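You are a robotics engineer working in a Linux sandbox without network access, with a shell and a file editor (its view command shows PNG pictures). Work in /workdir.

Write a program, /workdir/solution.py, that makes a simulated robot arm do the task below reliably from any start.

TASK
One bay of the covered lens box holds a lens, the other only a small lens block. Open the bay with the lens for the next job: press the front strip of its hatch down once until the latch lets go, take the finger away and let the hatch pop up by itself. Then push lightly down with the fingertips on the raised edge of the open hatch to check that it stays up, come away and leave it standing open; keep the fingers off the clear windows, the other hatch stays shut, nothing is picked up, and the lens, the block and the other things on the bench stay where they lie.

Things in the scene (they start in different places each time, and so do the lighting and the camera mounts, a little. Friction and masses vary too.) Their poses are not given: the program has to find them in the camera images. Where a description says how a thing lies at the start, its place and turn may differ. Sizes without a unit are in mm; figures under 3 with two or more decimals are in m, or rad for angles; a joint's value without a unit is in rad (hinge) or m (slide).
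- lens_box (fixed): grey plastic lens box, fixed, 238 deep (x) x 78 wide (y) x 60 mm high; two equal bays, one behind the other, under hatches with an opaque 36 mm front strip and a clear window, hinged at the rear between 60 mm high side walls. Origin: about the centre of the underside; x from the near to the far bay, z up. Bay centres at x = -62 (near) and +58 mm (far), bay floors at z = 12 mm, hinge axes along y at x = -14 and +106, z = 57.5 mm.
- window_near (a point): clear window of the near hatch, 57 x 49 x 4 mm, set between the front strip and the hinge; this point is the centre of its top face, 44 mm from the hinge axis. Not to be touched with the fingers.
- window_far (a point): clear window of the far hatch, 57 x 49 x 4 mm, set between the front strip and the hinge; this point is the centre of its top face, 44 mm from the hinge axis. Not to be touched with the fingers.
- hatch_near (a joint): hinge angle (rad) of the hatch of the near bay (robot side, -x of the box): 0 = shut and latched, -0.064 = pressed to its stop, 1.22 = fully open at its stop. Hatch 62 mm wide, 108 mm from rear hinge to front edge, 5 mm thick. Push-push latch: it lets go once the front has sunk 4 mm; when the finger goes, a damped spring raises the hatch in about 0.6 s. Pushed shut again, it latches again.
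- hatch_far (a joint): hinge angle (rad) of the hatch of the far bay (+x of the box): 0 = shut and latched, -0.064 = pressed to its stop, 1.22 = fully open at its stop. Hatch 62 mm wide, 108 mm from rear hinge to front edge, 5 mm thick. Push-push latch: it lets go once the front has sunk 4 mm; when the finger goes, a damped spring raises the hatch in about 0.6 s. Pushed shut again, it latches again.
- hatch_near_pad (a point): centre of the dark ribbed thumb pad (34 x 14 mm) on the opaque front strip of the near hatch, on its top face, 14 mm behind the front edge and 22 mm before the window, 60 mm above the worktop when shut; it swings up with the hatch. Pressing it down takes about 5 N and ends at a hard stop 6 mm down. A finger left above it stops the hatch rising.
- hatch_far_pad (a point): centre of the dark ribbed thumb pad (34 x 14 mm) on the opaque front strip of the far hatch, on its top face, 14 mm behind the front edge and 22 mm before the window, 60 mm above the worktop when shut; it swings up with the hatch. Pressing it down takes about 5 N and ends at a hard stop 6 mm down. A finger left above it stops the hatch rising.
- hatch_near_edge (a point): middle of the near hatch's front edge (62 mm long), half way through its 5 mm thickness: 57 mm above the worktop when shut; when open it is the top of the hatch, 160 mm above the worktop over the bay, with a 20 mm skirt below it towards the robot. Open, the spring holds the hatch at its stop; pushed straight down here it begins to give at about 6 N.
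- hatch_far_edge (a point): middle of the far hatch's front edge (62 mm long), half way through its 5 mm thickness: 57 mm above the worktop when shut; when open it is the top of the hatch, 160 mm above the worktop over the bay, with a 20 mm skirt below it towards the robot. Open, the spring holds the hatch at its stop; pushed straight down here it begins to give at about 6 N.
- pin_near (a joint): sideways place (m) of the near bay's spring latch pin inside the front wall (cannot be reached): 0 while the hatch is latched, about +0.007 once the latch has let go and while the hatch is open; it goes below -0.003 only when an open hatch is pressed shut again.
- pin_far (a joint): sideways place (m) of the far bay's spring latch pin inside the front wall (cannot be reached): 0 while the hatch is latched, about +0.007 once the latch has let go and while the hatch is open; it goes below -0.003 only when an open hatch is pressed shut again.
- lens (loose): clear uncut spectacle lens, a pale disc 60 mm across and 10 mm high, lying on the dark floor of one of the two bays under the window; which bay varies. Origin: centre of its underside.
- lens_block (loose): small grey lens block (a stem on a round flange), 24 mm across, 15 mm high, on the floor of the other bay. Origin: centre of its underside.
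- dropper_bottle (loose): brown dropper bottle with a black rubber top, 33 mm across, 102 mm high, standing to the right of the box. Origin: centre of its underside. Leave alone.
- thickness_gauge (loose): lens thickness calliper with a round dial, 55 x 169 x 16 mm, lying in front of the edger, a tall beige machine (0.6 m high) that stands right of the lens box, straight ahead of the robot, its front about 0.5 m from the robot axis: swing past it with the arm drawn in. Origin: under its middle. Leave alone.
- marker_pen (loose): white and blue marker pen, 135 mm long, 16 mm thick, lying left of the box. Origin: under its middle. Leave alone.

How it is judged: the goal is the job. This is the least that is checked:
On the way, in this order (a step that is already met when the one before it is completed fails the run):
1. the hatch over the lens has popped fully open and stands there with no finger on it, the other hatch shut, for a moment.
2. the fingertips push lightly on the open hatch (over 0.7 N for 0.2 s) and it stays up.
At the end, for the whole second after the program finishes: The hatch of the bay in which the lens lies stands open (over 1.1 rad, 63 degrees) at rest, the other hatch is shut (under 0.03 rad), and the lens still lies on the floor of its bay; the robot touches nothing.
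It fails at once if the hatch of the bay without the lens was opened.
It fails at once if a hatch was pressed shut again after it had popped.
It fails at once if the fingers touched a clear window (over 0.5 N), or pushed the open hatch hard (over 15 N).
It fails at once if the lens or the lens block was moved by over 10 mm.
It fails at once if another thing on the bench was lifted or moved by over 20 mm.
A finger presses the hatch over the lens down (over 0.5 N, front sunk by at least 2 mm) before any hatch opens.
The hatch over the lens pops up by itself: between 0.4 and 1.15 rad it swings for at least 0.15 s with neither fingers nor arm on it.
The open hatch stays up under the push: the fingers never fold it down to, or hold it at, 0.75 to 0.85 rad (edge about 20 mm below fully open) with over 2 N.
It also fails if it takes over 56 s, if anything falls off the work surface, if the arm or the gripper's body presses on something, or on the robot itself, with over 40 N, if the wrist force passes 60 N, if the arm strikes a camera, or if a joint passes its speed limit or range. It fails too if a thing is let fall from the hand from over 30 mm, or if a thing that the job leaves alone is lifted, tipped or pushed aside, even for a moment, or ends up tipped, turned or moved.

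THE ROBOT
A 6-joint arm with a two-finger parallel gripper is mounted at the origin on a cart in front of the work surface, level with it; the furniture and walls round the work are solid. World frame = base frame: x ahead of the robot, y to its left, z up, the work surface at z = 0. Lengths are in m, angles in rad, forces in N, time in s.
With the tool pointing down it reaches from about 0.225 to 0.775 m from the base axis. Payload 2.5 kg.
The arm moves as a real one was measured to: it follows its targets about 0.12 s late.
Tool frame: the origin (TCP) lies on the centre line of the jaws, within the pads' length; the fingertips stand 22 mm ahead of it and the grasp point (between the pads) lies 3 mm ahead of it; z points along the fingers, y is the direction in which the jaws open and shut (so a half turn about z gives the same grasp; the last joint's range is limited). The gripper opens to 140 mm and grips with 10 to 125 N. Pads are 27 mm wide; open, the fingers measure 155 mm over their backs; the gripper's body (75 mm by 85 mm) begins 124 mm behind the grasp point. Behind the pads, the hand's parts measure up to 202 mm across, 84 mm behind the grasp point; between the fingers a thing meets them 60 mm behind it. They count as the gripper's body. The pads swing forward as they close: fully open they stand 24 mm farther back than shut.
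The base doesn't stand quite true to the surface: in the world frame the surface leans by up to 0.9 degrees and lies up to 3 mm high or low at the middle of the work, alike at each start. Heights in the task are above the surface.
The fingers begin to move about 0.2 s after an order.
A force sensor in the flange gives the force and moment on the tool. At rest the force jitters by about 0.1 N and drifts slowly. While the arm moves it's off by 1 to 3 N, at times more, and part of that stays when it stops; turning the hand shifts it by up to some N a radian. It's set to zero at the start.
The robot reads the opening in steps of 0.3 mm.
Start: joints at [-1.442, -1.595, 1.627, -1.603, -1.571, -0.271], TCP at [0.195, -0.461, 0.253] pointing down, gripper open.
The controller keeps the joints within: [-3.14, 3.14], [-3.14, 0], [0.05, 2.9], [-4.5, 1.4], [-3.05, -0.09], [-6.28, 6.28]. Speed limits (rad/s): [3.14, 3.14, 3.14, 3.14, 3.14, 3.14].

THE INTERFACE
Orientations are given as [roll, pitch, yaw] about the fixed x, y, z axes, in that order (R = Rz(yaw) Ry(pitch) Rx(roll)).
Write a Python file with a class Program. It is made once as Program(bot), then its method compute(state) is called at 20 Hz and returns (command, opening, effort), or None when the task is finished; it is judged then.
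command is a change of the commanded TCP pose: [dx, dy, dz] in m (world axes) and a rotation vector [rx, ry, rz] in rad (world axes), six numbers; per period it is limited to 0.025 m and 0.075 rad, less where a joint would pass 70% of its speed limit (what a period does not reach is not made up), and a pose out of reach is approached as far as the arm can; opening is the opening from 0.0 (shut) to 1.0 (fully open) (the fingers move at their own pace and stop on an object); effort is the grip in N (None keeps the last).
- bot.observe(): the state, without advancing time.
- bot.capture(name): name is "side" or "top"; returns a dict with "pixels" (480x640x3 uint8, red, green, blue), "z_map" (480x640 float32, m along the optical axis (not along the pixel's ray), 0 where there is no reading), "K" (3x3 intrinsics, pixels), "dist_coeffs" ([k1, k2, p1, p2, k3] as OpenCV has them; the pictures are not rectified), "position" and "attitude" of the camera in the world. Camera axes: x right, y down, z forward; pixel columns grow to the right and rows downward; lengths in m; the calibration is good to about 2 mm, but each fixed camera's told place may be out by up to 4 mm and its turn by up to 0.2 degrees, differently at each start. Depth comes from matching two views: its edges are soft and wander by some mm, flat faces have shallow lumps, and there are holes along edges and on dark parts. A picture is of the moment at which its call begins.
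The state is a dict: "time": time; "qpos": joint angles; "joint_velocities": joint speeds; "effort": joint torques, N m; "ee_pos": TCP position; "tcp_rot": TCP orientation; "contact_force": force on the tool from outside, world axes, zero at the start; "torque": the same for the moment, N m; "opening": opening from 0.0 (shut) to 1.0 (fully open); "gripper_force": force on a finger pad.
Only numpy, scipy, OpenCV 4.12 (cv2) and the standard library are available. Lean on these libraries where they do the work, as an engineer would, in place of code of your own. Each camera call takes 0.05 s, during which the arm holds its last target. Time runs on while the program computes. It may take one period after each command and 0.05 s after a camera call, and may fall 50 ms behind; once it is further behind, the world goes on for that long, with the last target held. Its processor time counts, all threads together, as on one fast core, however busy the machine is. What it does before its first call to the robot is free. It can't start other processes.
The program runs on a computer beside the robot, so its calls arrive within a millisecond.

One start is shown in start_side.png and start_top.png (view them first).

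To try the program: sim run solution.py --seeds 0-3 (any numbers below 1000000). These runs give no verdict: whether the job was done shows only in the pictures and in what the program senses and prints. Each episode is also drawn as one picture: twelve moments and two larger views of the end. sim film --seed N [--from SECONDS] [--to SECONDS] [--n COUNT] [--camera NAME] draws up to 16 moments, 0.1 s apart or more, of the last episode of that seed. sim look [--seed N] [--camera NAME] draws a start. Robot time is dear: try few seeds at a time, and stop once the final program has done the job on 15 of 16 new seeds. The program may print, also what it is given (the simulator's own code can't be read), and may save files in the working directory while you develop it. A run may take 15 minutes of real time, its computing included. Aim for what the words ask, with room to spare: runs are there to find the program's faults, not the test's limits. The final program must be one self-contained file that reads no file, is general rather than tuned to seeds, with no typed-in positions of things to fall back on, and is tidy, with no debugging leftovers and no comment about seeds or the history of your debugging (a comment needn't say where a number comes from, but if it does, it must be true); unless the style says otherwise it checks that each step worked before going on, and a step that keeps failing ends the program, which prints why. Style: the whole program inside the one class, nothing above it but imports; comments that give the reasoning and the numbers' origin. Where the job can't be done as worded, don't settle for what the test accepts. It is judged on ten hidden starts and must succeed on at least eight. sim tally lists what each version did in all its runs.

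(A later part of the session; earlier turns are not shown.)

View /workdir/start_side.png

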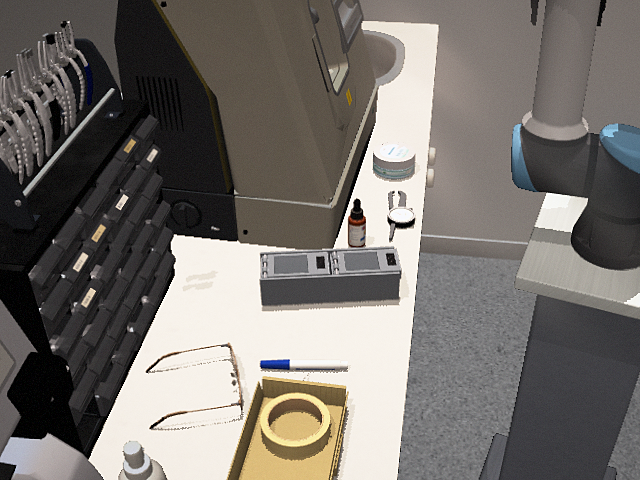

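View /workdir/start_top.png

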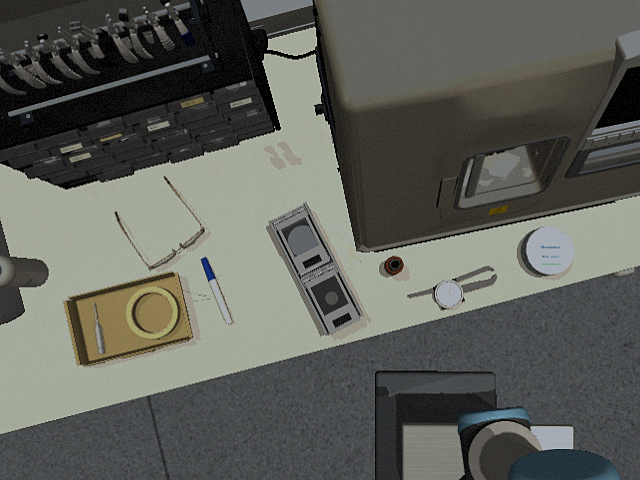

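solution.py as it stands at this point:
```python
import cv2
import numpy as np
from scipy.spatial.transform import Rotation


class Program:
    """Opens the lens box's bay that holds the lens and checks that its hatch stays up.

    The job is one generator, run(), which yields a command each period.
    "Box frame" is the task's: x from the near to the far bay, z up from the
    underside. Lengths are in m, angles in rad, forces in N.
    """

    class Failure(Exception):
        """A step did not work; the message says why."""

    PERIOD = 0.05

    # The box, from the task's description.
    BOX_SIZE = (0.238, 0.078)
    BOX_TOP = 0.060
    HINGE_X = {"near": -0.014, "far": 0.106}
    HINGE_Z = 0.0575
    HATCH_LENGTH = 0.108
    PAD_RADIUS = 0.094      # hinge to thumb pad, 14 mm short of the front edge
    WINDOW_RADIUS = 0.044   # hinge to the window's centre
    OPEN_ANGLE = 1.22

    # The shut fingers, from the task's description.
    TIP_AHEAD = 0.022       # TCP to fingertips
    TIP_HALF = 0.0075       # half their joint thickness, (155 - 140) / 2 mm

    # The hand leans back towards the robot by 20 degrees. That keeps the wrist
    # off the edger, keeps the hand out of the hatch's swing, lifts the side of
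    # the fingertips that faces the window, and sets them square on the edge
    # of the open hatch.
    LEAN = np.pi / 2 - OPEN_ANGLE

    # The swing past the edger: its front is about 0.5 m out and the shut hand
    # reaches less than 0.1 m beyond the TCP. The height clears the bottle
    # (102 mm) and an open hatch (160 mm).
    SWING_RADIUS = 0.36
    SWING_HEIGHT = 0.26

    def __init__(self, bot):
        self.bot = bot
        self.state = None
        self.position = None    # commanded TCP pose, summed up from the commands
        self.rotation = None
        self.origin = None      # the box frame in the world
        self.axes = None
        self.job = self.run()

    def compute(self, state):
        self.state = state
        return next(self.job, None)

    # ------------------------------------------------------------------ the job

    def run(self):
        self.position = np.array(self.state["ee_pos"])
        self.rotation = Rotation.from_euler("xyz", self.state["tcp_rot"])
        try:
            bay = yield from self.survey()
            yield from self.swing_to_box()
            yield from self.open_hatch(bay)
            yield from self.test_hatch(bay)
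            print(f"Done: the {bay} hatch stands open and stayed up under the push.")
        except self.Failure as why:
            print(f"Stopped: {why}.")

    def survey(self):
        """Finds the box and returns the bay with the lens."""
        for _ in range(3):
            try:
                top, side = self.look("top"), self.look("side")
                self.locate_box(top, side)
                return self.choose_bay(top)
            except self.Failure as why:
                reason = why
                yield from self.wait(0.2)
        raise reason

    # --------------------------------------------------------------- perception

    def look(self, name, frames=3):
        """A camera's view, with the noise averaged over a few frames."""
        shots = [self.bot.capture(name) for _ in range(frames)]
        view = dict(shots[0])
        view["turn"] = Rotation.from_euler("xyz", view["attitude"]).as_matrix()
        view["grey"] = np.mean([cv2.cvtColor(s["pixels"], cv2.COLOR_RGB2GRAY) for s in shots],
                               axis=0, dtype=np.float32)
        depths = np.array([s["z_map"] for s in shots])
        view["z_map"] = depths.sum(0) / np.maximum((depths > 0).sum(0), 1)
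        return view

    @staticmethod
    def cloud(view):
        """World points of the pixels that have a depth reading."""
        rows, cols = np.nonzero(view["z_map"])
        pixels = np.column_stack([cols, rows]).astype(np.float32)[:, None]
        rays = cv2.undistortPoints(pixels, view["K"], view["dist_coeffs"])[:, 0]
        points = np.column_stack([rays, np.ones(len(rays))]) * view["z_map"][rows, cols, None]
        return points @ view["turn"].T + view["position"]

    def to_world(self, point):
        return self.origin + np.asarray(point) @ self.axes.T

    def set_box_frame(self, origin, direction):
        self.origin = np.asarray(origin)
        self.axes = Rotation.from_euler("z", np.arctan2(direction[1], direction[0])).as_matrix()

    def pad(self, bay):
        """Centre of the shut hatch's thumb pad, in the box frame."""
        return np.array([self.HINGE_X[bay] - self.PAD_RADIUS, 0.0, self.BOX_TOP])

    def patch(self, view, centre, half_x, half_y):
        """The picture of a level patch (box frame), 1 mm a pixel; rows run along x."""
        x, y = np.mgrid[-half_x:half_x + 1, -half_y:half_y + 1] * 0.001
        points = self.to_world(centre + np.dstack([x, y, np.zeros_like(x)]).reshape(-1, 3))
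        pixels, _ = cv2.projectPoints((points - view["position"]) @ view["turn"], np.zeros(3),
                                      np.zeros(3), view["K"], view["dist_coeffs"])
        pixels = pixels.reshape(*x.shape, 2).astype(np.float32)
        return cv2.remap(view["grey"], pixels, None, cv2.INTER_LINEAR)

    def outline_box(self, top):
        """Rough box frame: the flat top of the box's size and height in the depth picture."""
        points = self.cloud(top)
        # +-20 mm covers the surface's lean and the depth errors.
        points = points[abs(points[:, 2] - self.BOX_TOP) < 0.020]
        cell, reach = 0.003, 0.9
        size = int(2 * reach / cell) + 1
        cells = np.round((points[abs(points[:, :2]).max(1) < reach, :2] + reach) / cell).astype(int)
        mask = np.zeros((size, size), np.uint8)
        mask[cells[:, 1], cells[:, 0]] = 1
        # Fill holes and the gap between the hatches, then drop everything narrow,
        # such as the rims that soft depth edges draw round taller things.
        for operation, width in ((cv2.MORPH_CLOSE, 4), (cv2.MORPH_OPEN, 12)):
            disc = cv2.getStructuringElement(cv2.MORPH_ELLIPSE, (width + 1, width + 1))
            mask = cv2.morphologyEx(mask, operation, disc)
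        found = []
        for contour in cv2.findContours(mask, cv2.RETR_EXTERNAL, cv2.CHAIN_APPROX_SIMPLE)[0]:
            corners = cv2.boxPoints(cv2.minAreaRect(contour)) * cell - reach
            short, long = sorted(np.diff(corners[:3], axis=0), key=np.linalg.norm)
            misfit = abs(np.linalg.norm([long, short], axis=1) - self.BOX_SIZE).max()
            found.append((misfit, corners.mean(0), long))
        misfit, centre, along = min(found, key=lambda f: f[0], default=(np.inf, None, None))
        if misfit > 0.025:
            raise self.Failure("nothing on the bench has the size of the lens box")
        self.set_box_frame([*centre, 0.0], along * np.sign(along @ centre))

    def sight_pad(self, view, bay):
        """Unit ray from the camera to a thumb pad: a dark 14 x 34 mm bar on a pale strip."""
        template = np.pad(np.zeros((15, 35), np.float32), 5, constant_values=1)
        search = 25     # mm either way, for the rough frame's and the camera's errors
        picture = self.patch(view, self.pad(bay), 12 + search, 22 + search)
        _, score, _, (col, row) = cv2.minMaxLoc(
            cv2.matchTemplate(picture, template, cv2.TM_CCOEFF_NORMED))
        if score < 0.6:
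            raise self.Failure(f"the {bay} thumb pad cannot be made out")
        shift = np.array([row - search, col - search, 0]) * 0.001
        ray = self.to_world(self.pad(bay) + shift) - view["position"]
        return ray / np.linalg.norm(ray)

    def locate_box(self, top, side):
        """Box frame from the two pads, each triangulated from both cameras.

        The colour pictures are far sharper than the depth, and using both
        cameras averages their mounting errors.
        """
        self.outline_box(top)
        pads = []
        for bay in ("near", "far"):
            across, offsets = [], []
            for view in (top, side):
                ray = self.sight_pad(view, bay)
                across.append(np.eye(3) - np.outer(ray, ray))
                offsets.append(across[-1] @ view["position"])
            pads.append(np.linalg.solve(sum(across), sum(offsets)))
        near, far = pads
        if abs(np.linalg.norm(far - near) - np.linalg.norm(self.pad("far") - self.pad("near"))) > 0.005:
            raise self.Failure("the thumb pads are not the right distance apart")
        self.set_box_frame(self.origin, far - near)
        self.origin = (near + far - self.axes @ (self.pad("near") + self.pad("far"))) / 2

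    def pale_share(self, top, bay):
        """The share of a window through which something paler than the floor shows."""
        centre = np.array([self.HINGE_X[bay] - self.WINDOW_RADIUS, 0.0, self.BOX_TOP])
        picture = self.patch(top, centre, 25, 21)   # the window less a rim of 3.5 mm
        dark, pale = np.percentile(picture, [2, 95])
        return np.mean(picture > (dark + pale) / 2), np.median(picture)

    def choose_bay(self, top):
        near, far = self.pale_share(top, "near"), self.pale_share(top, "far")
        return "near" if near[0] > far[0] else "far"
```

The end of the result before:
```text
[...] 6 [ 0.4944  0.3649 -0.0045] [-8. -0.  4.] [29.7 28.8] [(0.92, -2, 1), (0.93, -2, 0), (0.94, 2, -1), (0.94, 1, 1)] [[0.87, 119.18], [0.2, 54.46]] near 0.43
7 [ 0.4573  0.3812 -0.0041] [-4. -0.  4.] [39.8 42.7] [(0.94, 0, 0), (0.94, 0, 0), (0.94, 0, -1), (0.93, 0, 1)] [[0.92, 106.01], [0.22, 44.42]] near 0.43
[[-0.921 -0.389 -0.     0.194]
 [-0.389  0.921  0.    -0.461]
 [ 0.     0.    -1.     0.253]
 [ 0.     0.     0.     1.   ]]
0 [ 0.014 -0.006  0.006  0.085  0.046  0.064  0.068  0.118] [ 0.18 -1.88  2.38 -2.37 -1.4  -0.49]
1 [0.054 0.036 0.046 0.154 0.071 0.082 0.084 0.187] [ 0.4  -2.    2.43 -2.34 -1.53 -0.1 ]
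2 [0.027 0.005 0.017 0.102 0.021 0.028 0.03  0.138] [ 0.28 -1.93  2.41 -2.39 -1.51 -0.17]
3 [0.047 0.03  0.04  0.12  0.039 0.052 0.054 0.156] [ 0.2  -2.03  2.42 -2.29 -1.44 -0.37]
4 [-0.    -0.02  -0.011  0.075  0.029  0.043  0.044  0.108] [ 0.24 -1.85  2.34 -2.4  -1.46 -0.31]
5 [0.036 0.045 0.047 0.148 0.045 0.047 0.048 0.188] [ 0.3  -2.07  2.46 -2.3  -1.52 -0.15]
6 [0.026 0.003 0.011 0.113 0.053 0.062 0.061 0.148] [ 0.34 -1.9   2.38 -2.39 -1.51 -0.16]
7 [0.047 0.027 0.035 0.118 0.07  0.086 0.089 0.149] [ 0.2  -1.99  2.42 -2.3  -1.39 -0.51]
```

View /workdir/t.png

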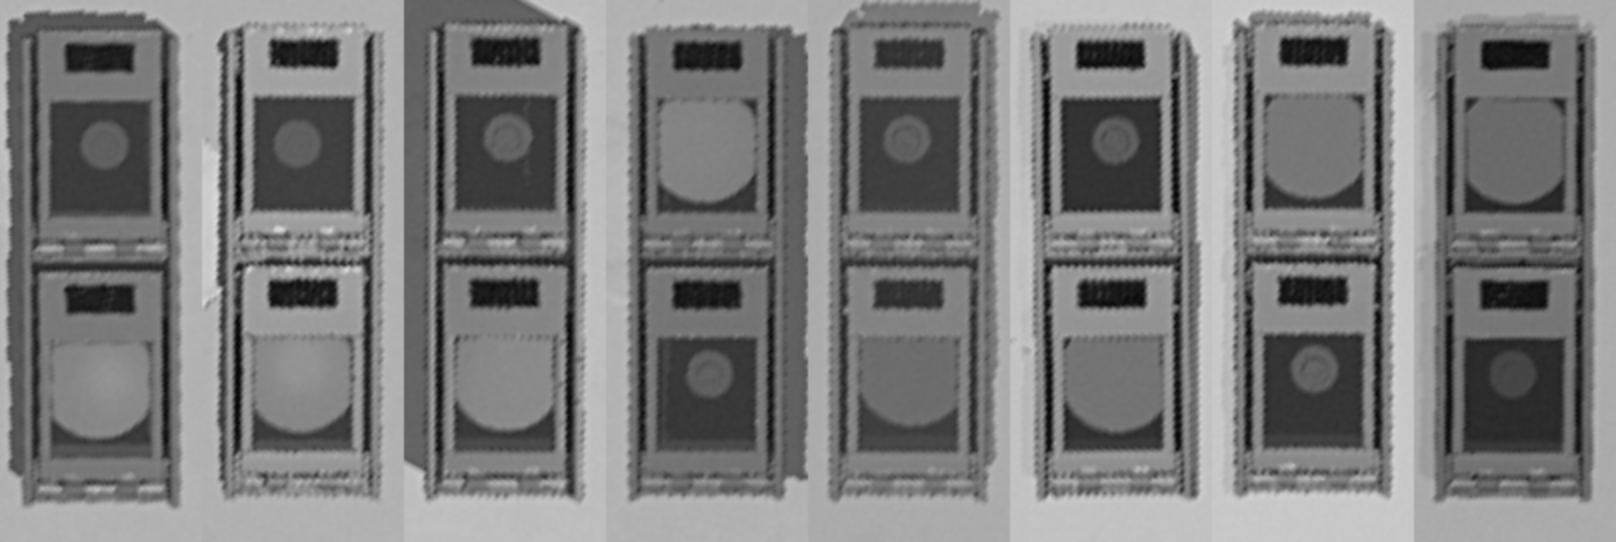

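```bash
cd /workdir; python - <<'E'
s=open('solution.py').read()
i=s.index('    def pale_share')
s=s[:i]+'''    def pale_share(self, top, bay):
        """The share of a window through which something paler than the floor shows."""
        centre = np.array([self.HINGE_X[bay] - self.WINDOW_RADIUS, 0.0, self.BOX_TOP])
        picture = self.patch(top, centre, 25, 21)   # the window less a rim of 3.5 mm
        dark, pale = np.percentile(picture, [2, 95])
        return np.mean(picture > (dark + pale) / 2)

    def choose_bay(self, top):
        """The 60 mm lens fills most of its window, the 24 mm block about a fifth."""
        shares = {bay: self.pale_share(top, bay) for bay in self.HINGE_X}
        block, lens = sorted(shares, key=shares.get)
        if shares[lens] - shares[block] < 0.2:
            raise self.Failure("the lens cannot be told from the block")
        return lens

    def hatch_angles(self):
        return {"near": 0, "far": 0}

    # ------------------------------------------------------------------- motion

    def command(self, position, rotation):
        """One period's command towards a TCP pose, with the fingers shut."""
        step = np.r_[position - self.position, (rotation * self.rotation.inv()).as_rotvec()]
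        self.position, self.rotation = position, rotation
        return step, 0.0, None

    def wait(self, seconds):
        for _ in range(round(seconds / self.PERIOD)):
            yield np.zeros(6), 0.0, None

    def eased(self, seconds):
        """Shares of a move from 0 to 1, one a period; peak speed is 1.5 times the mean."""
        share = np.linspace(0, 1, int(np.ceil(seconds / self.PERIOD)) + 1)[1:]
        return share ** 2 * (3 - 2 * share)

    def hand_rotation(self):
        """Working attitude: leaning back, the fingertips' long side across the box."""
        ahead = self.axes @ [np.sin(self.LEAN), 0, -np.cos(self.LEAN)]
        across = -self.axes[:, 1]
        return Rotation.from_matrix(np.column_stack([across, np.cross(ahead, across), ahead]))

    def tip(self):
        """Measured middle of the fingertips, in the box frame."""
        ahead = Rotation.from_euler("xyz", self.state["tcp_rot"]).apply([0, 0, self.TIP_AHEAD])
        return (self.state["ee_pos"] + ahead - self.origin) @ self.axes

    def move(self, tip, speed=0.15):
        """Straight move of the fingertips to a box-frame point, in the working attitude."""
        start, first, last = self.position, self.rotation, self.hand_rotation()
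        shift = self.to_world(tip) - last.apply([0, 0, self.TIP_AHEAD]) - start
        turn = (last * first.inv()).as_rotvec()
        for share in self.eased(max(np.linalg.norm(shift) / speed, np.linalg.norm(turn) / 0.7, 0.3)):
            yield self.command(start + share * shift, Rotation.from_rotvec(share * turn) * first)

    def arrive(self, tip, speed=0.15):
        """Moves, lets the arm come to rest and checks that it got there."""
        yield from self.move(tip, speed)
        yield from self.wait(0.5)
        if np.linalg.norm(self.tip() - tip) > 0.003:
            raise self.Failure("the hand did not arrive where it was sent")

    def rise(self, distance):
        """One period's vertical step; negative is down."""
        return self.command(self.position + [0, 0, distance], self.rotation)

    def tare(self):
        """The upward force's reading at rest, which every move shifts."""
        readings = []
        for command in self.wait(0.3):
            yield command
            readings.append(self.state["contact_force"][2])
        return np.mean(readings)

    def swing_to_box(self):
        """Draws the arm in and swings it about the base to face the box."""
        def point(radius, bearing, height):
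            return np.array([radius * np.cos(bearing), radius * np.sin(bearing), height])

        x, y, height = self.position
        radius, start = np.hypot(x, y), np.arctan2(y, x)
        end = np.arctan2(self.origin[1], self.origin[0])
        for share in self.eased(1.2):
            yield self.command(point(radius + share * (self.SWING_RADIUS - radius), start,
                                     height + share * (self.SWING_HEIGHT - height)), self.rotation)
        for share in self.eased(abs(end - start) / 0.6):
            yield self.command(point(self.SWING_RADIUS, start + share * (end - start),
                                     self.SWING_HEIGHT), self.rotation)

    def open_hatch(self, bay):
        low = self.TIP_HALF * np.array([np.cos(self.LEAN), 0, np.sin(self.LEAN)])
        on_pad = self.pad(bay) + low
        yield from self.move(on_pad + [0, 0, 0.08])
        yield from self.arrive(on_pad + [0, 0, 0.025], 0.08)
        zero = yield from self.tare()
        while self.state["contact_force"][2] - zero < 1.5:
            if self.tip()[2] < on_pad[2] - 0.02:
                raise self.Failure("no pad")
            yield self.rise(-0.008 * self.PERIOD)
        self.origin[2] += self.tip()[2] - on_pad[2]
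        print("touch", self.origin, self.state["time"])
        while self.state["contact_force"][2] - zero < 10 and self.tip()[2] > on_pad[2] - 0.008:
            yield self.rise(-0.002 * self.PERIOD)
        print("stop", self.tip() - on_pad, self.state["time"])
        yield from self.move(on_pad + [0, 0, 0.0], 0.05)
        yield from self.move(on_pad + [-0.06, 0, 0.04], 0.25)
        yield from self.wait(1.0)
        self.hatch_angles()

    def test_hatch(self, bay):
        edge = np.array([self.HINGE_X[bay] - self.HATCH_LENGTH * np.cos(self.OPEN_ANGLE), 0,
                         self.HINGE_Z + self.HATCH_LENGTH * np.sin(self.OPEN_ANGLE)])
        aim = edge - 0.004 * np.array([np.cos(self.LEAN), 0, np.sin(self.LEAN)])
        yield from self.move([self.tip()[0], 0, aim[2] + 0.03])
        yield from self.move(aim + [0, 0, 0.03])
        yield from self.arrive(aim + [0, 0, 0.008], 0.05)
        zero = yield from self.tare()
        while self.state["contact_force"][2] - zero < 1.5:
            if self.tip()[2] < aim[2] - 0.008:
                raise self.Failure("no edge")
            yield self.rise(-0.0015 * self.PERIOD)
        print("edge", self.tip() - aim, self.state["time"])
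        yield from self.wait(1.0)
        yield from self.move(aim + [0, 0, 0.03], 0.05)
        yield from self.move(aim + [-0.1, 0, 0.04])
        yield from self.wait(0.5)
        self.hatch_angles()
'''
open('solution.py','w').write(s)
E
cat > mk.py <<'E'
# builds dbg.py = solution + logging
s=open('solution.py').read().replace('class Program:','class Base:')
s+='''
import pickle,glob
class Program(Base):
    def __init__(s,bot):
        super().__init__(bot); s.log=[]; s.views=[]
    def look(s,name,*a,**k):
        v=super().look(name,*a,**k); s.views.append((name,s.state['time'],v)); return v
    def compute(s,st):
        c=super().compute(st)
        s.log.append(np.r_[st['time'],st['ee_pos'],s.position,st['contact_force'],st['qpos'],st['opening']])
        if c is None:
            k=len(glob.glob('data/r*.pkl')); print('log',k,'t',st['time'])
            pickle.dump(dict(log=np.array(s.log),views=s.views,origin=s.origin,axes=s.axes),open(f'data/r{k}.pkl','wb'))
        return c
'''
open('dbg.py','w').write(s)
E
python mk.py; sim run dbg.py --seeds 2-3; ls pics; python -c "import matplotlib"
```

```text
seed 2: ran (25.75 s)
  peaks (forces smoothed over 0.04 s; joint_speed as a share of its limit): {'wrist_N': 13.71, 'joint_speed': 0.28}
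  printed:
    touch [ 0.50145452  0.33627296 -0.00430605] 10.4
    stop [ 1.73690265e-04 -4.67453327e-05 -5.86315685e-03] 13.2
    edge [ 2.39543643e-05 -1.97003891e-06  1.89108819e-03] 21.65
    Done: the far hatch stands open and stayed up under the push.
    log 1 t 24.45
seed 3: ran (28.6 s)
  peaks (forces smoothed over 0.04 s; joint_speed as a share of its limit): {'wrist_N': 13.92, 'joint_speed': 0.28}
  printed:
    touch [ 0.45292938  0.36797793 -0.00434815] 11.35
    stop [ 1.73362759e-04 -4.71386418e-05 -6.32651117e-03] 14.4
    edge [ 3.57316499e-05  1.33659602e-06 -4.74812840e-04] 24.45
    Done: the far hatch stands open and stayed up under the push.
    log 0 t 27.3
seed 2 drawn, picture: /workdir/pics/film_10_2.png
seed 3 drawn, picture: /workdir/pics/film_10_3.png
2 run
film_10_2.png
film_10_3.png
Traceback (most recent call last):
  File "<string>", line 1, in <module>
    import matplotlib
ModuleNotFoundError: No module named 'matplotlib'
```

View /workdir/pics/film_10_2.png

```bash
cd /workdir; cat > pl.py <<'E'
import pickle,sys,numpy as np
np.set_printoptions(suppress=True,linewidth=200,precision=2)
d=pickle.load(open(f'data/r{sys.argv[1]}.pkl','rb'));L=d['log']
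for r in L[(L[:,0]>=float(sys.argv[2]))&(L[:,0]<=float(sys.argv[3]))][::int(sys.argv[4])]:
    print(f'{r[0]:.2f}',((r[1:4]-d['origin'])@d['axes']*1000),((r[4:7]-d['origin'])@d['axes']*1000),r[7:10]@d['axes'])
E
python pl.py 1 7.5 15 2; echo; python pl.py 1 17 23.5 2; sim film --seed 2 --from 13.1 --to 14.7 --n 16 --camera side
```

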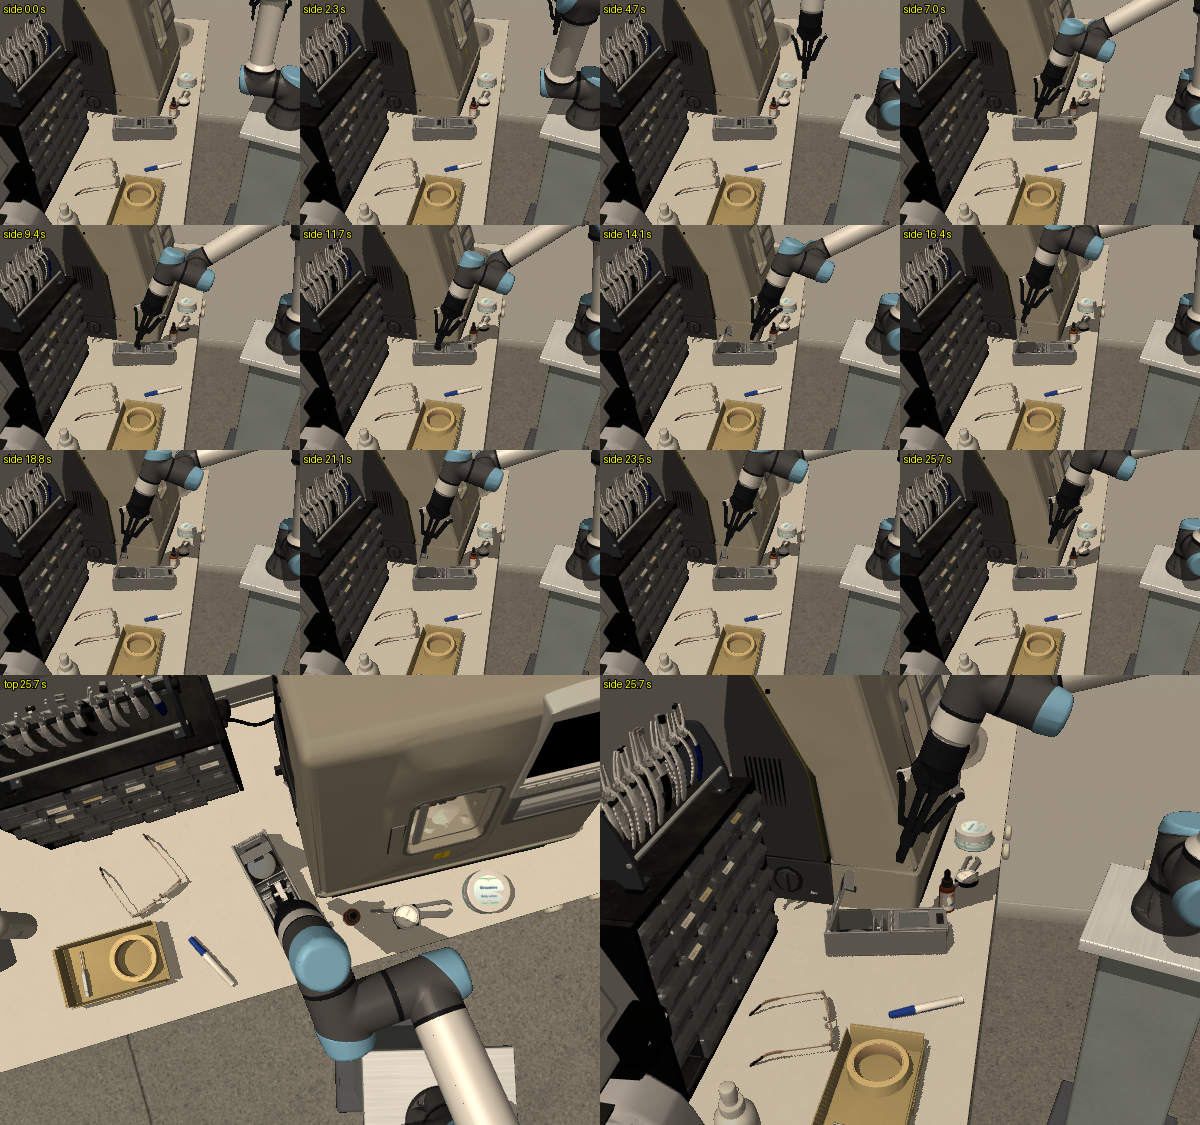

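```text
7.50 [ 11.48   0.01 102.98] [ 11.48   0.   102.97] [-0.87  0.32  0.88]
7.60 [ 11.47   0.   102.96] [ 11.48   0.   102.97] [-0.84  0.55  0.81]
7.70 [ 11.48  -0.01 102.97] [ 11.48   0.   102.97] [-0.61  0.59  0.69]
7.80 [ 11.47  -0.01 102.96] [ 11.48   0.   102.57] [-0.83  0.36  0.77]
7.90 [ 11.5   -0.   102.86] [ 11.48   0.   101.77] [-1.14  0.34  0.53]
8.00 [ 11.49  -0.01 102.24] [ 11.48   0.   100.97] [-0.45 -0.44  0.88]
8.10 [ 11.49  -0.   101.46] [ 11.48   0.   100.17] [-0.29 -0.27  1.43]
8.20 [ 11.48   0.   100.66] [11.48  0.   99.37] [-0.18 -0.09  0.76]
8.30 [11.48 -0.   99.87] [11.48  0.   98.57] [-0.36  0.27  0.52]
8.40 [11.48  0.   99.06] [11.48  0.   97.77] [-0.1  -0.21  0.54]
8.50 [11.48 -0.01 98.26] [11.48  0.   96.97] [ 0.09 -0.91  0.3 ]
8.60 [11.48  0.   97.46] [11.48  0.   96.17] [-0.29 -0.76  0.11]
8.70 [11.48 -0.   96.67] [11.48  0.   95.37] [-0.5  -0.6   0.34]
8.80 [11.48 -0.   95.85] [11.48  0.   94.57] [-0.2  -1.18  0.3 ]
8.90 [11.48 -0.01 95.05] [11.48  0.   93.77] [ 0.4  -0.67  0.25]
9.00 [11.48  0.   94.27] [11.48  0.   92.97] [ 0.09 -0.43  0.39]
9.10 [11.48  0.   93.47] [11.48  0.   92.17] [ 0.04 -0.04  0.62]
9.20 [11.48  0.   92.66] [11.48  0.   91.37] [-0.58 -0.44  0.14]
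9.30 [11.49  0.   91.87] [11.48  0.   90.57] [-0.5  -0.68  0.14]
9.40 [11.48 -0.   91.07] [11.48  0.   89.77] [-0.48 -0.13  0.54]
9.50 [11.48 -0.   90.26] [11.48  0.   88.97] [-0.55 -0.53  0.56]
9.60 [11.48 -0.01 89.47] [11.48  0.   88.17] [-0.78 -0.45  0.64]
9.70 [11.48 -0.01 88.66] [11.48  0.   87.37] [-0.39 -0.26  0.97]
9.80 [11.49 -0.01 87.87] [11.48  0.   86.57] [-0.49 -0.2   0.69]
9.90 [11.48  0.01 87.06] [11.48  0.   85.77] [-0.47 -0.3  -0.06]
10.00 [11.47  0.01 86.25] [11.48  0.   84.97] [-0.55 -0.4   0.41]
10.10 [11.48 -0.01 85.46] [11.48  0.   84.17] [-0.18 -0.44 -0.17]
10.20 [11.48 -0.   84.66] [11.48  0.   83.37] [-0.39 -0.55  0.26]
10.30 [11.47 -0.   83.86] [11.48  0.   82.57] [-0.14 -0.7  -0.01]
10.40 [11.57 -0.02 83.23] [11.48  0.   82.07] [-3.51 -0.19  5.08]
10.50 [11.56 -0.01 82.64] [11.48  0.   81.87] [-3.88 -0.33  4.66]
10.60 [11.57 -0.01 82.32] [11.48  0.   81.67] [-4.1  -0.47  4.94]
10.70 [11.56 -0.01 82.1 ] [11.48  0.   81.47] [-3.16 -0.36  4.96]
10.80 [11.55 -0.01 81.89] [11.48  0.   81.27] [-3.65 -0.53  5.3 ]
10.90 [11.55 -0.01 81.69] [11.48  0.   81.07] [-3.69 -0.78  5.09]
11.00 [11.55 -0.02 81.48] [11.48  0.   80.87] [-3.76 -0.96  4.91]
11.10 [11.55 -0.02 81.29] [11.48  0.   80.67] [-3.76 -0.8   5.09]
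11.20 [11.54 -0.02 81.08] [11.48  0.   80.47] [-3.68 -0.57  5.43]
11.30 [11.55 -0.02 80.89] [11.48  0.   80.27] [-3.85 -0.55  5.62]
11.40 [11.54 -0.02 80.68] [11.48  0.   80.07] [-3.94 -0.74  5.55]
11.50 [11.55 -0.02 80.49] [11.48  0.   79.87] [-4.39 -1.02  5.5 ]
11.60 [11.55 -0.03 80.28] [11.48  0.   79.67] [-4.36 -0.54  5.45]
11.70 [11.55 -0.04 80.09] [11.48  0.   79.47] [-4.35 -0.84  5.47]
11.80 [11.55 -0.03 79.89] [11.48  0.   79.27] [-4.02 -0.55  5.85]
11.90 [11.56 -0.04 79.7 ] [11.48  0.   79.07] [-3.99 -0.87  5.92]
12.00 [11.55 -0.04 79.49] [11.48  0.   78.87] [-3.72 -1.    5.95]
12.10 [11.54 -0.03 79.28] [11.48  0.   78.67] [-3.71 -1.    5.6 ]
12.20 [11.55 -0.04 79.09] [11.48  0.   78.47] [-3.88 -0.75  5.56]
12.30 [11.55 -0.02 78.89] [11.48  0.   78.27] [-3.65 -0.74  5.64]
12.40 [11.55 -0.03 78.7 ] [11.48  0.   78.07] [-3.68 -0.97  5.72]
12.50 [11.55 -0.04 78.49] [11.48  0.   77.87] [-3.82 -1.23  5.26]
12.60 [11.55 -0.03 78.29] [11.48  0.   77.67] [-4.11 -1.04  5.21]
12.70 [11.55 -0.05 78.09] [11.48  0.   77.47] [-4.22 -1.31  5.89]
12.80 [11.55 -0.03 77.9 ] [11.48  0.   77.27] [-3.86 -0.77  5.46]
12.90 [11.56 -0.03 77.71] [11.48  0.   77.07] [-4.2  -0.72  5.62]
13.00 [11.57 -0.04 77.52] [11.48  0.   76.87] [-4.8  -1.    6.78]
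13.10 [11.6  -0.04 77.44] [11.48  0.   76.67] [-6.53 -0.76  9.2 ]
13.20 [11.64 -0.04 77.37] [11.48  0.   77.06] [-8.39 -0.62 11.18]
13.30 [11.6  -0.04 77.43] [11.48  0.   79.9 ] [-7.27 -0.55  9.44]
13.40 [11.5  -0.04 78.68] [11.48  0.   82.74] [-4.13 -0.98  4.92]
13.50 [11.53 -0.02 81.34] [ 7.04  0.   86.2 ] [-4.05 -0.15  5.05]
13.60 [10.07 -0.11 84.41] [-18.52   0.   103.24] [ 5.31 -0.21  2.28]
13.70 [-4.67 -0.2  94.37] [-44.07   0.   120.27] [ 3.24 -0.99  0.95]
13.80 [-28.93  -0.1  110.53] [-48.52   0.   123.24] [-2.17 -0.67  1.17]
13.90 [-43.58   0.04 120.93] [-48.52   0.   123.24] [-1.14 -0.16  1.47]
14.00 [-47.44   0.02 123.19] [-48.52   0.   123.24] [-0.91 -0.16 -0.3 ]
14.10 [-48.3   -0.   123.32] [-48.52   0.   123.24] [ 0.11 -0.3  -0.05]
14.20 [-48.47  -0.01 123.27] [-48.52   0.   123.24] [ 0.26 -0.37 -0.09]
14.30 [-48.51  -0.01 123.25] [-48.52   0.   123.24] [ 0.58 -0.24  0.02]
14.40 [-48.52  -0.   123.25] [-48.52   0.   123.24] [ 0.4  -0.28 -0.15]
14.50 [-48.51   0.   123.25] [-48.52   0.   123.24] [ 0.24 -0.34 -0.11]
14.60 [-48.52  -0.01 123.24] [-48.52   0.   123.24] [ 0.52 -0.24 -0.15]
14.70 [-48.52   0.   123.25] [-48.52   0.   123.24] [ 0.44 -0.18 -0.05]
14.80 [-48.53  -0.01 123.23] [-48.52   0.   124.91] [ 0.38 -0.19 -0.23]
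14.90 [-48.64   0.   123.8 ] [-48.52   0.   136.51] [ 0.41 -0.12 -1.06]
15.00 [-48.77   0.01 129.93] [-48.52   0.   155.2 ] [-0.74  0.27 -1.29]

17.00 [ 57.56  -0.   186.21] [ 57.57   0.   186.21] [-0.8  -0.97  0.18]
17.10 [ 57.57   0.   186.22] [ 57.57   0.   186.21] [-0.72 -0.74  0.15]
17.20 [ 57.56   0.   186.2 ] [ 57.57   0.   186.21] [-0.63 -0.81  0.18]
17.30 [ 57.57   0.01 186.21] [ 57.57   0.   186.21] [-0.84 -0.62  0.11]
17.40 [ 57.57   0.01 186.21] [ 57.57   0.   186.13] [-0.86 -0.6   0.01]
17.50 [ 57.56  -0.01 186.19] [ 57.57   0.   185.98] [-0.58 -0.9   0.05]
17.60 [ 57.56   0.   186.07] [ 57.57   0.   185.83] [-0.63 -0.92  0.31]
17.70 [ 57.56   0.01 185.92] [ 57.57   0.   185.68] [-0.58 -0.86 -0.07]
17.80 [ 57.57   0.   185.79] [ 57.57   0.   185.53] [-0.73 -0.72  0.38]
17.90 [ 57.57  -0.01 185.63] [ 57.57   0.   185.38] [-0.81 -0.34  0.31]
18.00 [ 57.56  -0.   185.48] [ 57.57   0.   185.23] [-0.49 -0.62  0.34]
18.10 [ 57.56  -0.01 185.33] [ 57.57   0.   185.08] [-0.49 -0.41  0.46]
18.20 [ 57.57  -0.01 185.19] [ 57.57   0.   184.93] [-0.42 -0.37  0.88]
18.30 [ 57.57  -0.   185.04] [ 57.57   0.   184.78] [-0.17 -0.12  0.99]
18.40 [ 57.57  -0.01 184.88] [ 57.57   0.   184.63] [-0.13 -0.04  0.84]
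18.50 [ 57.56  -0.01 184.73] [ 57.57   0.   184.48] [-0.23  0.36  0.78]
18.60 [ 57.57  -0.   184.59] [ 57.57   0.   184.33] [-0.18  0.14  0.45]
18.70 [ 57.56  -0.01 184.43] [ 57.57   0.   184.18] [-0.37 -0.29  0.85]
18.80 [ 57.57   0.   184.28] [ 57.57   0.   184.03] [-0.08  0.05  0.75]
18.90 [ 57.57  -0.   184.13] [ 57.57   0.   183.88] [-0.09  0.28  0.62]
19.00 [ 57.56  -0.   183.97] [ 57.57   0.   183.73] [-0.23  0.34  0.55]
19.10 [ 57.56  -0.   183.83] [ 57.57   0.   183.58] [-0.4   0.46  0.58]
19.20 [ 57.56   0.   183.67] [ 57.57   0.   183.43] [-0.29  0.46  0.57]
19.30 [ 57.56  -0.   183.52] [ 57.57   0.   183.28] [0.04 0.34 0.63]
19.40 [ 57.57  -0.01 183.38] [ 57.57   0.   183.13] [-0.02  0.03  0.61]
19.50 [ 57.56  -0.   183.24] [ 57.57   0.   182.98] [0.18 0.12 0.31]
19.60 [ 57.56  -0.01 183.07] [ 57.57   0.   182.83] [-0.25  0.4   0.5 ]
19.70 [ 57.56  -0.01 182.93] [ 57.57   0.   182.68] [-0.34  0.13  0.36]
19.80 [ 57.56   0.   182.78] [ 57.57   0.   182.53] [-0.25  0.21  0.57]
19.90 [ 57.56   0.   182.63] [ 57.57   0.   182.38] [-0.19  0.21  0.17]
20.00 [ 57.56  -0.01 182.48] [ 57.57   0.   182.23] [ 0.1   0.11 -0.05]
20.10 [ 57.56   0.   182.33] [ 57.57   0.   182.08] [-0.27  0.09 -0.15]
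20.20 [ 57.56  -0.   182.18] [ 57.57   0.   181.93] [-0.4   0.19 -0.08]
20.30 [ 57.56  -0.   182.02] [ 57.57   0.   181.78] [-0.54  0.08 -0.07]
20.40 [ 57.56  -0.   181.87] [ 57.57   0.   181.63] [-0.25  0.06 -0.06]
20.50 [ 57.56   0.   181.73] [ 57.57   0.   181.48] [-0.21 -0.05 -0.1 ]
20.60 [ 57.56   0.   181.58] [ 57.57   0.   181.33] [-0.29 -0.14 -0.12]
20.70 [ 57.57   0.   181.43] [ 57.57   0.   181.18] [-0.16 -0.11 -0.11]
20.80 [ 57.57  -0.01 181.29] [ 57.57   0.   181.03] [-0.4  -0.33  0.09]
20.90 [ 57.57  -0.   181.14] [ 57.57   0.   180.88] [-0.68 -0.42  0.2 ]
21.00 [ 57.56   0.01 180.98] [ 57.57   0.   180.73] [-0.19  0.    0.14]
21.10 [ 57.57  -0.01 180.83] [ 57.57   0.   180.58] [ 0.25  0.26 -0.07]
21.20 [ 57.56  -0.01 180.68] [ 57.57   0.   180.43] [-0.48  0.14  0.04]
21.30 [ 57.56   0.01 180.54] [ 57.57   0.   180.28] [-0.27  0.39 -0.09]
21.40 [ 57.56  -0.01 180.38] [ 57.57   0.   180.13] [-0.13  0.01 -0.11]
21.50 [ 57.57  -0.   180.24] [ 57.57   0.   179.98] [0.02 0.07 0.17]
21.60 [ 57.58  -0.   180.12] [ 57.57   0.   179.83] [-0.73  0.03  1.22]
21.70 [ 57.6   -0.01 180.08] [ 57.57   0.   179.83] [-1.45 -0.15  2.59]
21.80 [ 57.61  -0.   180.09] [ 57.57   0.   179.83] [-1.81 -0.12  2.65]
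21.90 [ 57.61  -0.   180.08] [ 57.57   0.   179.83] [-1.79 -0.12  2.55]
22.00 [ 57.62  -0.02 180.09] [ 57.57   0.   179.83] [-1.74 -0.16  2.78]
22.10 [ 57.6   -0.   180.07] [ 57.57   0.   179.83] [-1.79 -0.13  2.62]
22.20 [ 57.61  -0.01 180.08] [ 57.57   0.   179.83] [-1.87 -0.07  2.66]
22.30 [ 57.61  -0.02 180.07] [ 57.57   0.   179.83] [-1.52 -0.13  2.75]
22.40 [ 57.61  -0.02 180.07] [ 57.57   0.   179.83] [-1.86 -0.19  2.56]
22.50 [ 57.61  -0.01 180.07] [ 57.57   0.   179.83] [-1.99 -0.2   2.65]
22.60 [ 57.61  -0.   180.07] [ 57.57   0.   179.83] [-1.84 -0.15  2.57]
22.70 [ 57.61  -0.01 180.08] [ 57.57   0.   181.94] [-1.57 -0.28  2.61]
22.80 [ 57.5    0.   180.75] [ 57.57   0.   187.19] [-0.41 -0.25  0.03]
22.90 [ 57.49  -0.01 184.15] [ 57.57   0.   194.02] [-0.35 -0.18  0.17]
23.00 [ 57.52  -0.01 189.93] [ 57.57   0.   200.85] [-0.92 -0.24  0.31]
23.10 [ 57.59  -0.01 196.69] [ 57.57   0.   206.11] [-0.8  -0.12 -0.17]
23.20 [ 57.63  -0.01 202.84] [ 57.57   0.   208.21] [-0.24 -0.23  0.43]
23.30 [ 57.61  -0.01 206.8 ] [ 52.03   0.   208.76] [-0.14  0.23  0.51]
23.40 [ 55.07  -0.08 208.11] [ 37.74   0.   210.19] [0.87 0.2  0.2 ]
23.50 [ 45.61  -0.08 209.22] [ 18.21   0.   212.14] [ 0.33 -0.05  1.02]
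picture: /workdir/pics/part_0_2.png
```

View /workdir/pics/part_0_2.png

```bash
cd /workdir; python pl.py 0 14.2 15.5 1; python pl.py 0 18.5 26 3
```

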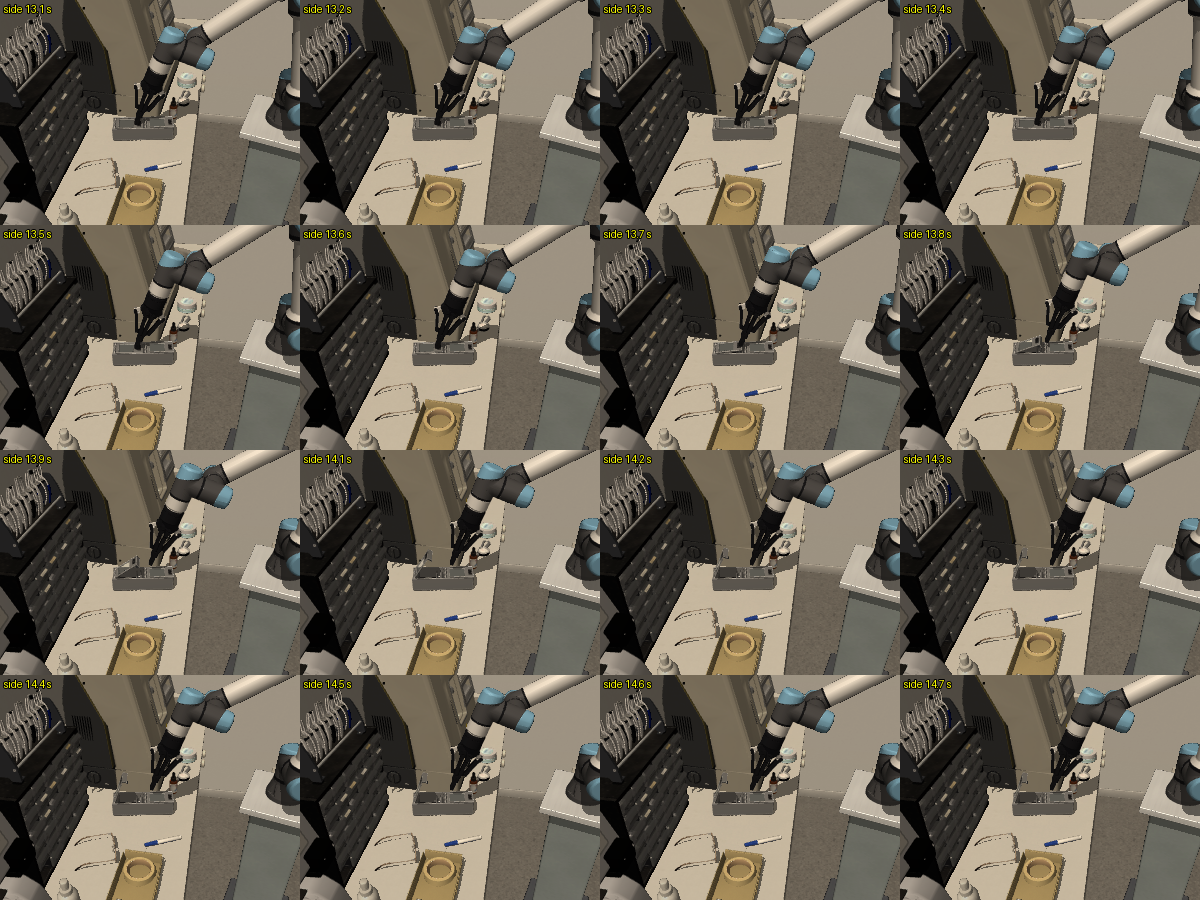

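```text
14.20 [11.57 -0.03 77.06] [11.48 -0.   76.43] [-4.6   0.37  5.88]
14.25 [11.58 -0.03 77.01] [11.48 -0.   76.33] [-5.48  0.3   7.19]
14.30 [11.6  -0.03 76.98] [11.48 -0.   76.23] [-6.41  0.02  8.33]
14.35 [11.62 -0.03 76.94] [11.48 -0.   76.13] [-7.24 -0.27  9.4 ]
14.40 [11.64 -0.04 76.9 ] [11.48 -0.   76.66] [-8.21 -0.26 10.42]
14.45 [11.64 -0.03 76.88] [11.48 -0.   77.97] [-8.87 -0.09 11.23]
14.50 [11.59 -0.04 76.97] [11.48 -0.   79.68] [-6.87  0.05  8.21]
14.55 [11.5  -0.03 77.35] [11.48 -0.   81.4 ] [-3.87  0.15  3.43]
14.60 [11.49 -0.03 78.32] [11.48 -0.   82.71] [-3.99  0.13  3.47]
14.65 [11.5  -0.03 79.69] [11.48 -0.   83.24] [-4.3  -0.25  3.44]
14.70 [11.52 -0.01 81.15] [ 7.04 -0.   86.2 ] [-3.92  0.59  3.91]
14.75 [11.43 -0.02 82.39] [-4.07 -0.   93.61] [-1.85  0.49  2.77]
14.80 [10.05 -0.09 84.34] [-18.52   0.   103.24] [ 4.95 -0.42  1.56]
14.85 [ 4.82 -0.17 88.13] [-32.96  -0.   112.87] [ 4.09 -0.61  1.46]
14.90 [-4.72 -0.2  94.31] [-44.07  -0.   120.27] [ 0.04 -0.51 -2.  ]
14.95 [-16.92  -0.15 102.2 ] [-48.52  -0.   123.24] [-0.28  0.37 -0.97]
15.00 [-28.93  -0.08 110.51] [-48.52  -0.   123.24] [-2.01 -0.28  0.15]
15.05 [-38.18   0.03 117.1 ] [-48.52  -0.   123.24] [-3.71 -0.38  1.32]
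15.10 [-43.58   0.09 120.9 ] [-48.52  -0.   123.24] [-1.64 -0.51  1.35]
15.15 [-46.21   0.08 122.59] [-48.52  -0.   123.24] [-0.25 -0.2   0.83]
15.20 [-47.45   0.06 123.16] [-48.52  -0.   123.24] [-0.45 -0.31  0.32]
15.25 [-48.05   0.02 123.29] [-48.52  -0.   123.24] [-0.21  0.05  0.2 ]
15.30 [-48.3    0.02 123.32] [-48.52  -0.   123.24] [-0.15 -0.05 -0.14]
15.35 [-48.41   0.01 123.31] [-48.52  -0.   123.24] [-0.06 -0.05 -0.31]
15.40 [-48.47   0.01 123.28] [-48.52  -0.   123.24] [-0.15 -0.16 -0.27]
15.45 [-48.5    0.   123.26] [-48.52  -0.   123.24] [-0.12 -0.24 -0.28]
15.50 [-48.52   0.01 123.24] [-48.52  -0.   123.24] [ 0.15 -0.17 -0.34]
18.50 [ 57.56   0.01 186.2 ] [ 57.57   0.   186.21] [-0.32 -0.41  0.12]
18.65 [ 57.56  -0.   186.19] [ 57.57   0.   186.06] [-0.15 -0.62  0.1 ]
18.80 [ 57.56   0.01 186.07] [ 57.57   0.   185.83] [-0.16 -0.27  0.11]
18.95 [ 57.57   0.   185.87] [ 57.57   0.   185.61] [-0.18 -0.29 -0.08]
19.10 [ 57.56   0.01 185.61] [ 57.57   0.   185.38] [-0.09 -0.44  0.01]
19.25 [ 57.56   0.   185.4 ] [ 57.57   0.   185.16] [-0.4  -0.4   0.27]
19.40 [ 57.56   0.   185.18] [ 57.57   0.   184.93] [-0.61 -0.6   0.18]
19.55 [ 57.56  -0.01 184.93] [ 57.57   0.   184.71] [-0.41 -0.58  0.12]
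19.70 [ 57.56   0.   184.72] [ 57.57   0.   184.48] [-0.13 -0.5   0.35]
19.85 [ 57.57   0.   184.51] [ 57.57   0.   184.26] [-0.25 -0.6   0.24]
20.00 [ 57.56   0.   184.27] [ 57.57   0.   184.03] [0.   0.28 0.86]
20.15 [ 57.56   0.   184.04] [ 57.57   0.   183.81] [-0.51 -0.08  0.24]
20.30 [ 57.56   0.   183.83] [ 57.57   0.   183.58] [-0.58  0.18  0.29]
20.45 [ 57.56   0.   183.6 ] [ 57.57   0.   183.36] [-0.92  0.14 -0.08]
20.60 [ 57.56   0.   183.37] [ 57.57   0.   183.13] [-0.51 -0.02 -0.06]
20.75 [ 57.57  -0.01 183.16] [ 57.57   0.   182.91] [-0.77  0.12  0.12]
20.90 [ 57.56   0.   182.92] [ 57.57   0.   182.68] [-0.45 -0.2  -0.29]
21.05 [ 57.56   0.   182.69] [ 57.57   0.   182.46] [-0.29 -0.2  -0.16]
21.20 [ 57.57   0.   182.48] [ 57.57   0.   182.23] [-0.17 -0.04 -0.01]
21.35 [ 57.56   0.   182.24] [ 57.57   0.   182.01] [-0.6  -0.15  0.12]
21.50 [ 57.57  -0.   182.03] [ 57.57   0.   181.78] [-0.4  -0.38  0.11]
21.65 [ 57.56   0.   181.79] [ 57.57   0.   181.56] [-0.61 -0.47 -0.08]
21.80 [ 57.56  -0.   181.57] [ 57.57   0.   181.33] [-0.27 -0.43  0.27]
21.95 [ 57.56   0.01 181.35] [ 57.57   0.   181.11] [-0.36 -0.31  0.55]
22.10 [ 57.56   0.   181.14] [ 57.57   0.   180.88] [-0.29 -0.09  0.21]
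22.25 [ 57.56   0.01 180.89] [ 57.57   0.   180.66] [-0.15 -0.1   0.05]
22.40 [ 57.56   0.01 180.67] [ 57.57   0.   180.43] [-0.39  0.07  0.27]
22.55 [ 57.56   0.   180.45] [ 57.57   0.   180.21] [-0.25 -0.33  0.32]
22.70 [ 57.56   0.   180.22] [ 57.57   0.   179.98] [-0.44  0.06  0.38]
22.85 [ 57.56   0.   179.99] [ 57.57   0.   179.76] [0.02 0.08 0.32]
23.00 [ 57.56   0.   179.77] [ 57.57   0.   179.53] [-0.03 -0.32  0.2 ]
23.15 [ 57.57   0.01 179.56] [ 57.57   0.   179.31] [ 0.24 -0.15  0.05]
23.30 [ 57.56   0.   179.33] [ 57.57   0.   179.08] [ 0.67 -0.37 -0.03]
23.45 [ 57.56   0.   179.09] [ 57.57   0.   178.86] [ 0.27 -0.17 -0.16]
23.60 [ 57.56   0.   178.88] [ 57.57   0.   178.63] [ 0.19 -0.35 -0.27]
23.75 [ 57.57  -0.   178.66] [ 57.57   0.   178.41] [ 0.22  0.09 -0.14]
23.90 [ 57.56   0.01 178.43] [ 57.57   0.   178.18] [ 0.1  -0.    0.31]
24.05 [ 57.56   0.01 178.2 ] [ 57.57   0.   177.96] [ 0.15 -0.11  0.37]
24.20 [ 57.56   0.01 177.98] [ 57.57   0.   177.73] [-0.1   0.17  0.07]
24.35 [ 57.58  -0.   177.78] [ 57.57   0.   177.51] [-0.35  0.49  0.96]
24.50 [ 57.62  -0.01 177.73] [ 57.57   0.   177.43] [-1.94  0.41  2.85]
24.65 [ 57.61   0.   177.71] [ 57.57   0.   177.43] [-2.07  0.31  3.14]
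24.80 [ 57.62  -0.01 177.71] [ 57.57   0.   177.43] [-2.35  0.25  3.15]
24.95 [ 57.62   0.   177.71] [ 57.57   0.   177.43] [-2.16  0.26  3.19]
25.10 [ 57.62  -0.01 177.71] [ 57.57   0.   177.43] [-2.26  0.39  3.32]
25.25 [ 57.62   0.   177.72] [ 57.57   0.   177.43] [-1.99  0.4   3.16]
25.40 [ 57.62  -0.01 177.71] [ 57.57   0.   177.43] [-2.34  0.41  3.13]
25.55 [ 57.55  -0.01 177.8 ] [ 57.57   0.   181.59] [-0.4   0.56  0.16]
25.70 [ 57.49   0.01 181.51] [ 57.57   0.   191.05] [-0.55 -0.91 -0.44]
25.85 [ 57.55  -0.01 190.37] [ 57.57   0.   201.26] [-0.16 -1.4  -0.32]
26.00 [ 57.61  -0.01 200.33] [ 57.57   0.   207.69] [-0.48  0.37 -1.27]
```

```bash
cd /workdir; python - <<'E'
s=open('solution.py').read()
i=s.index('    def tare(self)'); j=s.index('    def swing_to_box')
s=s[:i]+'''    def force(self):
        """Force on the tool in box axes, with the sensor's offset still in it."""
        return self.state["contact_force"] @ self.axes

    def feel_down(self, speed, travel, what):
        """Creeps down until the fingertips touch; returns the sensor's offset just before.

        The offset wanders by about 1 N even at a creep, while a contact builds
        up within a few periods. So a touch is a rise over the readings of
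        0.3 to 0.6 s earlier.
        """
        readings = deque([self.force()] * 12, maxlen=12)
        lowest = self.tip()[2] - travel
        while self.tip()[2] > lowest:
            yield self.nudge([0, 0, -speed * self.PERIOD])
            readings.append(self.force())
            offset = np.mean(list(readings)[:6], axis=0)
            if readings[-1][2] - offset[2] > self.TOUCH_FORCE:
                return offset
        raise self.Failure(f"the fingertips did not meet {what}")

'''+s[j:]
i=s.index('    def rise(self'); j=s.index('    def force(self)')
s=s[:i]+'''    def nudge(self, shift):
        """One period's small step, in box axes."""
        return self.command(self.position + self.axes @ shift, self.rotation)

'''+s[j:]
i=s.index('    def open_hatch')
s=s[:i]+'''    def open_hatch(self, bay):
        low = self.TIP_HALF * np.array([np.cos(self.LEAN), 0, np.sin(self.LEAN)])
        on_pad = self.pad(bay) + low
        yield from self.move(on_pad + [0, 0, 0.08])
        yield from self.arrive(on_pad + [0, 0, 0.020], 0.08)
        offset = yield from self.feel_down(0.008, 0.04, "the thumb pad")
        self.origin[2] += self.tip()[2] - on_pad[2]
        print("touch", self.origin, self.state["time"])
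        while self.force()[2] - offset[2] < 10 and self.tip()[2] > on_pad[2] - 0.008:
            yield self.nudge([0, 0, -0.002 * self.PERIOD])
        print("stop", self.tip() - on_pad, self.state["time"])
        yield from self.move(on_pad + [0, 0, 0.0], 0.05)
        yield from self.move(on_pad + [-0.06, 0, 0.04], 0.25)
        yield from self.arrive(self.LOOKOUT)
        self.hatch_angles()

    def test_hatch(self, bay):
        edge = np.array([self.HINGE_X[bay] - self.HATCH_LENGTH * np.cos(self.OPEN_ANGLE), 0,
                         self.HINGE_Z + self.HATCH_LENGTH * np.sin(self.OPEN_ANGLE)])
        aim = edge - 0.004 * np.array([np.cos(self.LEAN), 0, np.sin(self.LEAN)])
        yield from self.move(aim + [0, 0, 0.035])
        yield from self.arrive(aim + [0, 0, 0.008], 0.05)
        offset = yield from self.feel_down(0.0015, 0.016, "the edge")
        print("edge", self.tip() - aim, self.state["time"])
        for _ in range(50):
            error = self.force() - offset - [0, 0, 2.5]
            yield self.nudge(np.clip(error * [0.0003, 0, 0.0002], -0.001, 0.001) * self.PERIOD)
        yield from self.move(aim + [0, 0, 0.035], 0.05)
        yield from self.arrive(self.LOOKOUT)
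        self.hatch_angles()
'''
s=s.replace('import cv2','from collections import deque\n\nimport cv2',1)
s=s.replace('''    SWING_HEIGHT = 0.26
''','''    SWING_HEIGHT = 0.26
    LOOKOUT = np.array([-0.16, 0.0, 0.19])
    TOUCH_FORCE = 1.5
''')
s=s.replace('''        return {"near": 0, "far": 0}''','''        self.look("top"), self.look("side")''')
open('solution.py','w').write(s)
E
python mk.py; sim run dbg.py --seeds 0-1
```

```text
seed 0: ran (29.8 s)
  peaks (forces smoothed over 0.04 s; joint_speed as a share of its limit): {'wrist_N': 14.33, 'joint_speed': 0.28}
  printed:
    touch [ 0.5010877   0.37190196 -0.00471939] 9.55
    stop [ 1.72961148e-04 -8.75814837e-05 -6.15637345e-03] 12.55
    edge [ 4.34649852e-05 -2.76331477e-05  2.92617283e-04] 22.9
    Done: the far hatch stands open and stayed up under the push.
    log 3 t 28.2
seed 1: ran (28.5 s)
  peaks (forces smoothed over 0.04 s; joint_speed as a share of its limit): {'wrist_N': 13.17, 'joint_speed': 0.36}
  printed:
    touch [ 0.47463755  0.34353925 -0.00300488] 10.1
    stop [ 1.58687764e-04 -7.10485450e-05 -6.20015673e-03] 13.0
    edge [ 4.08884773e-05 -1.40578107e-05 -1.41325989e-04] 22.4
    Done: the near hatch stands open and stayed up under the push.
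    log 2 t 26.9
seed 0 drawn, picture: /workdir/pics/film_12_0.png
seed 1 drawn, picture: /workdir/pics/film_12_1.png
2 run
```

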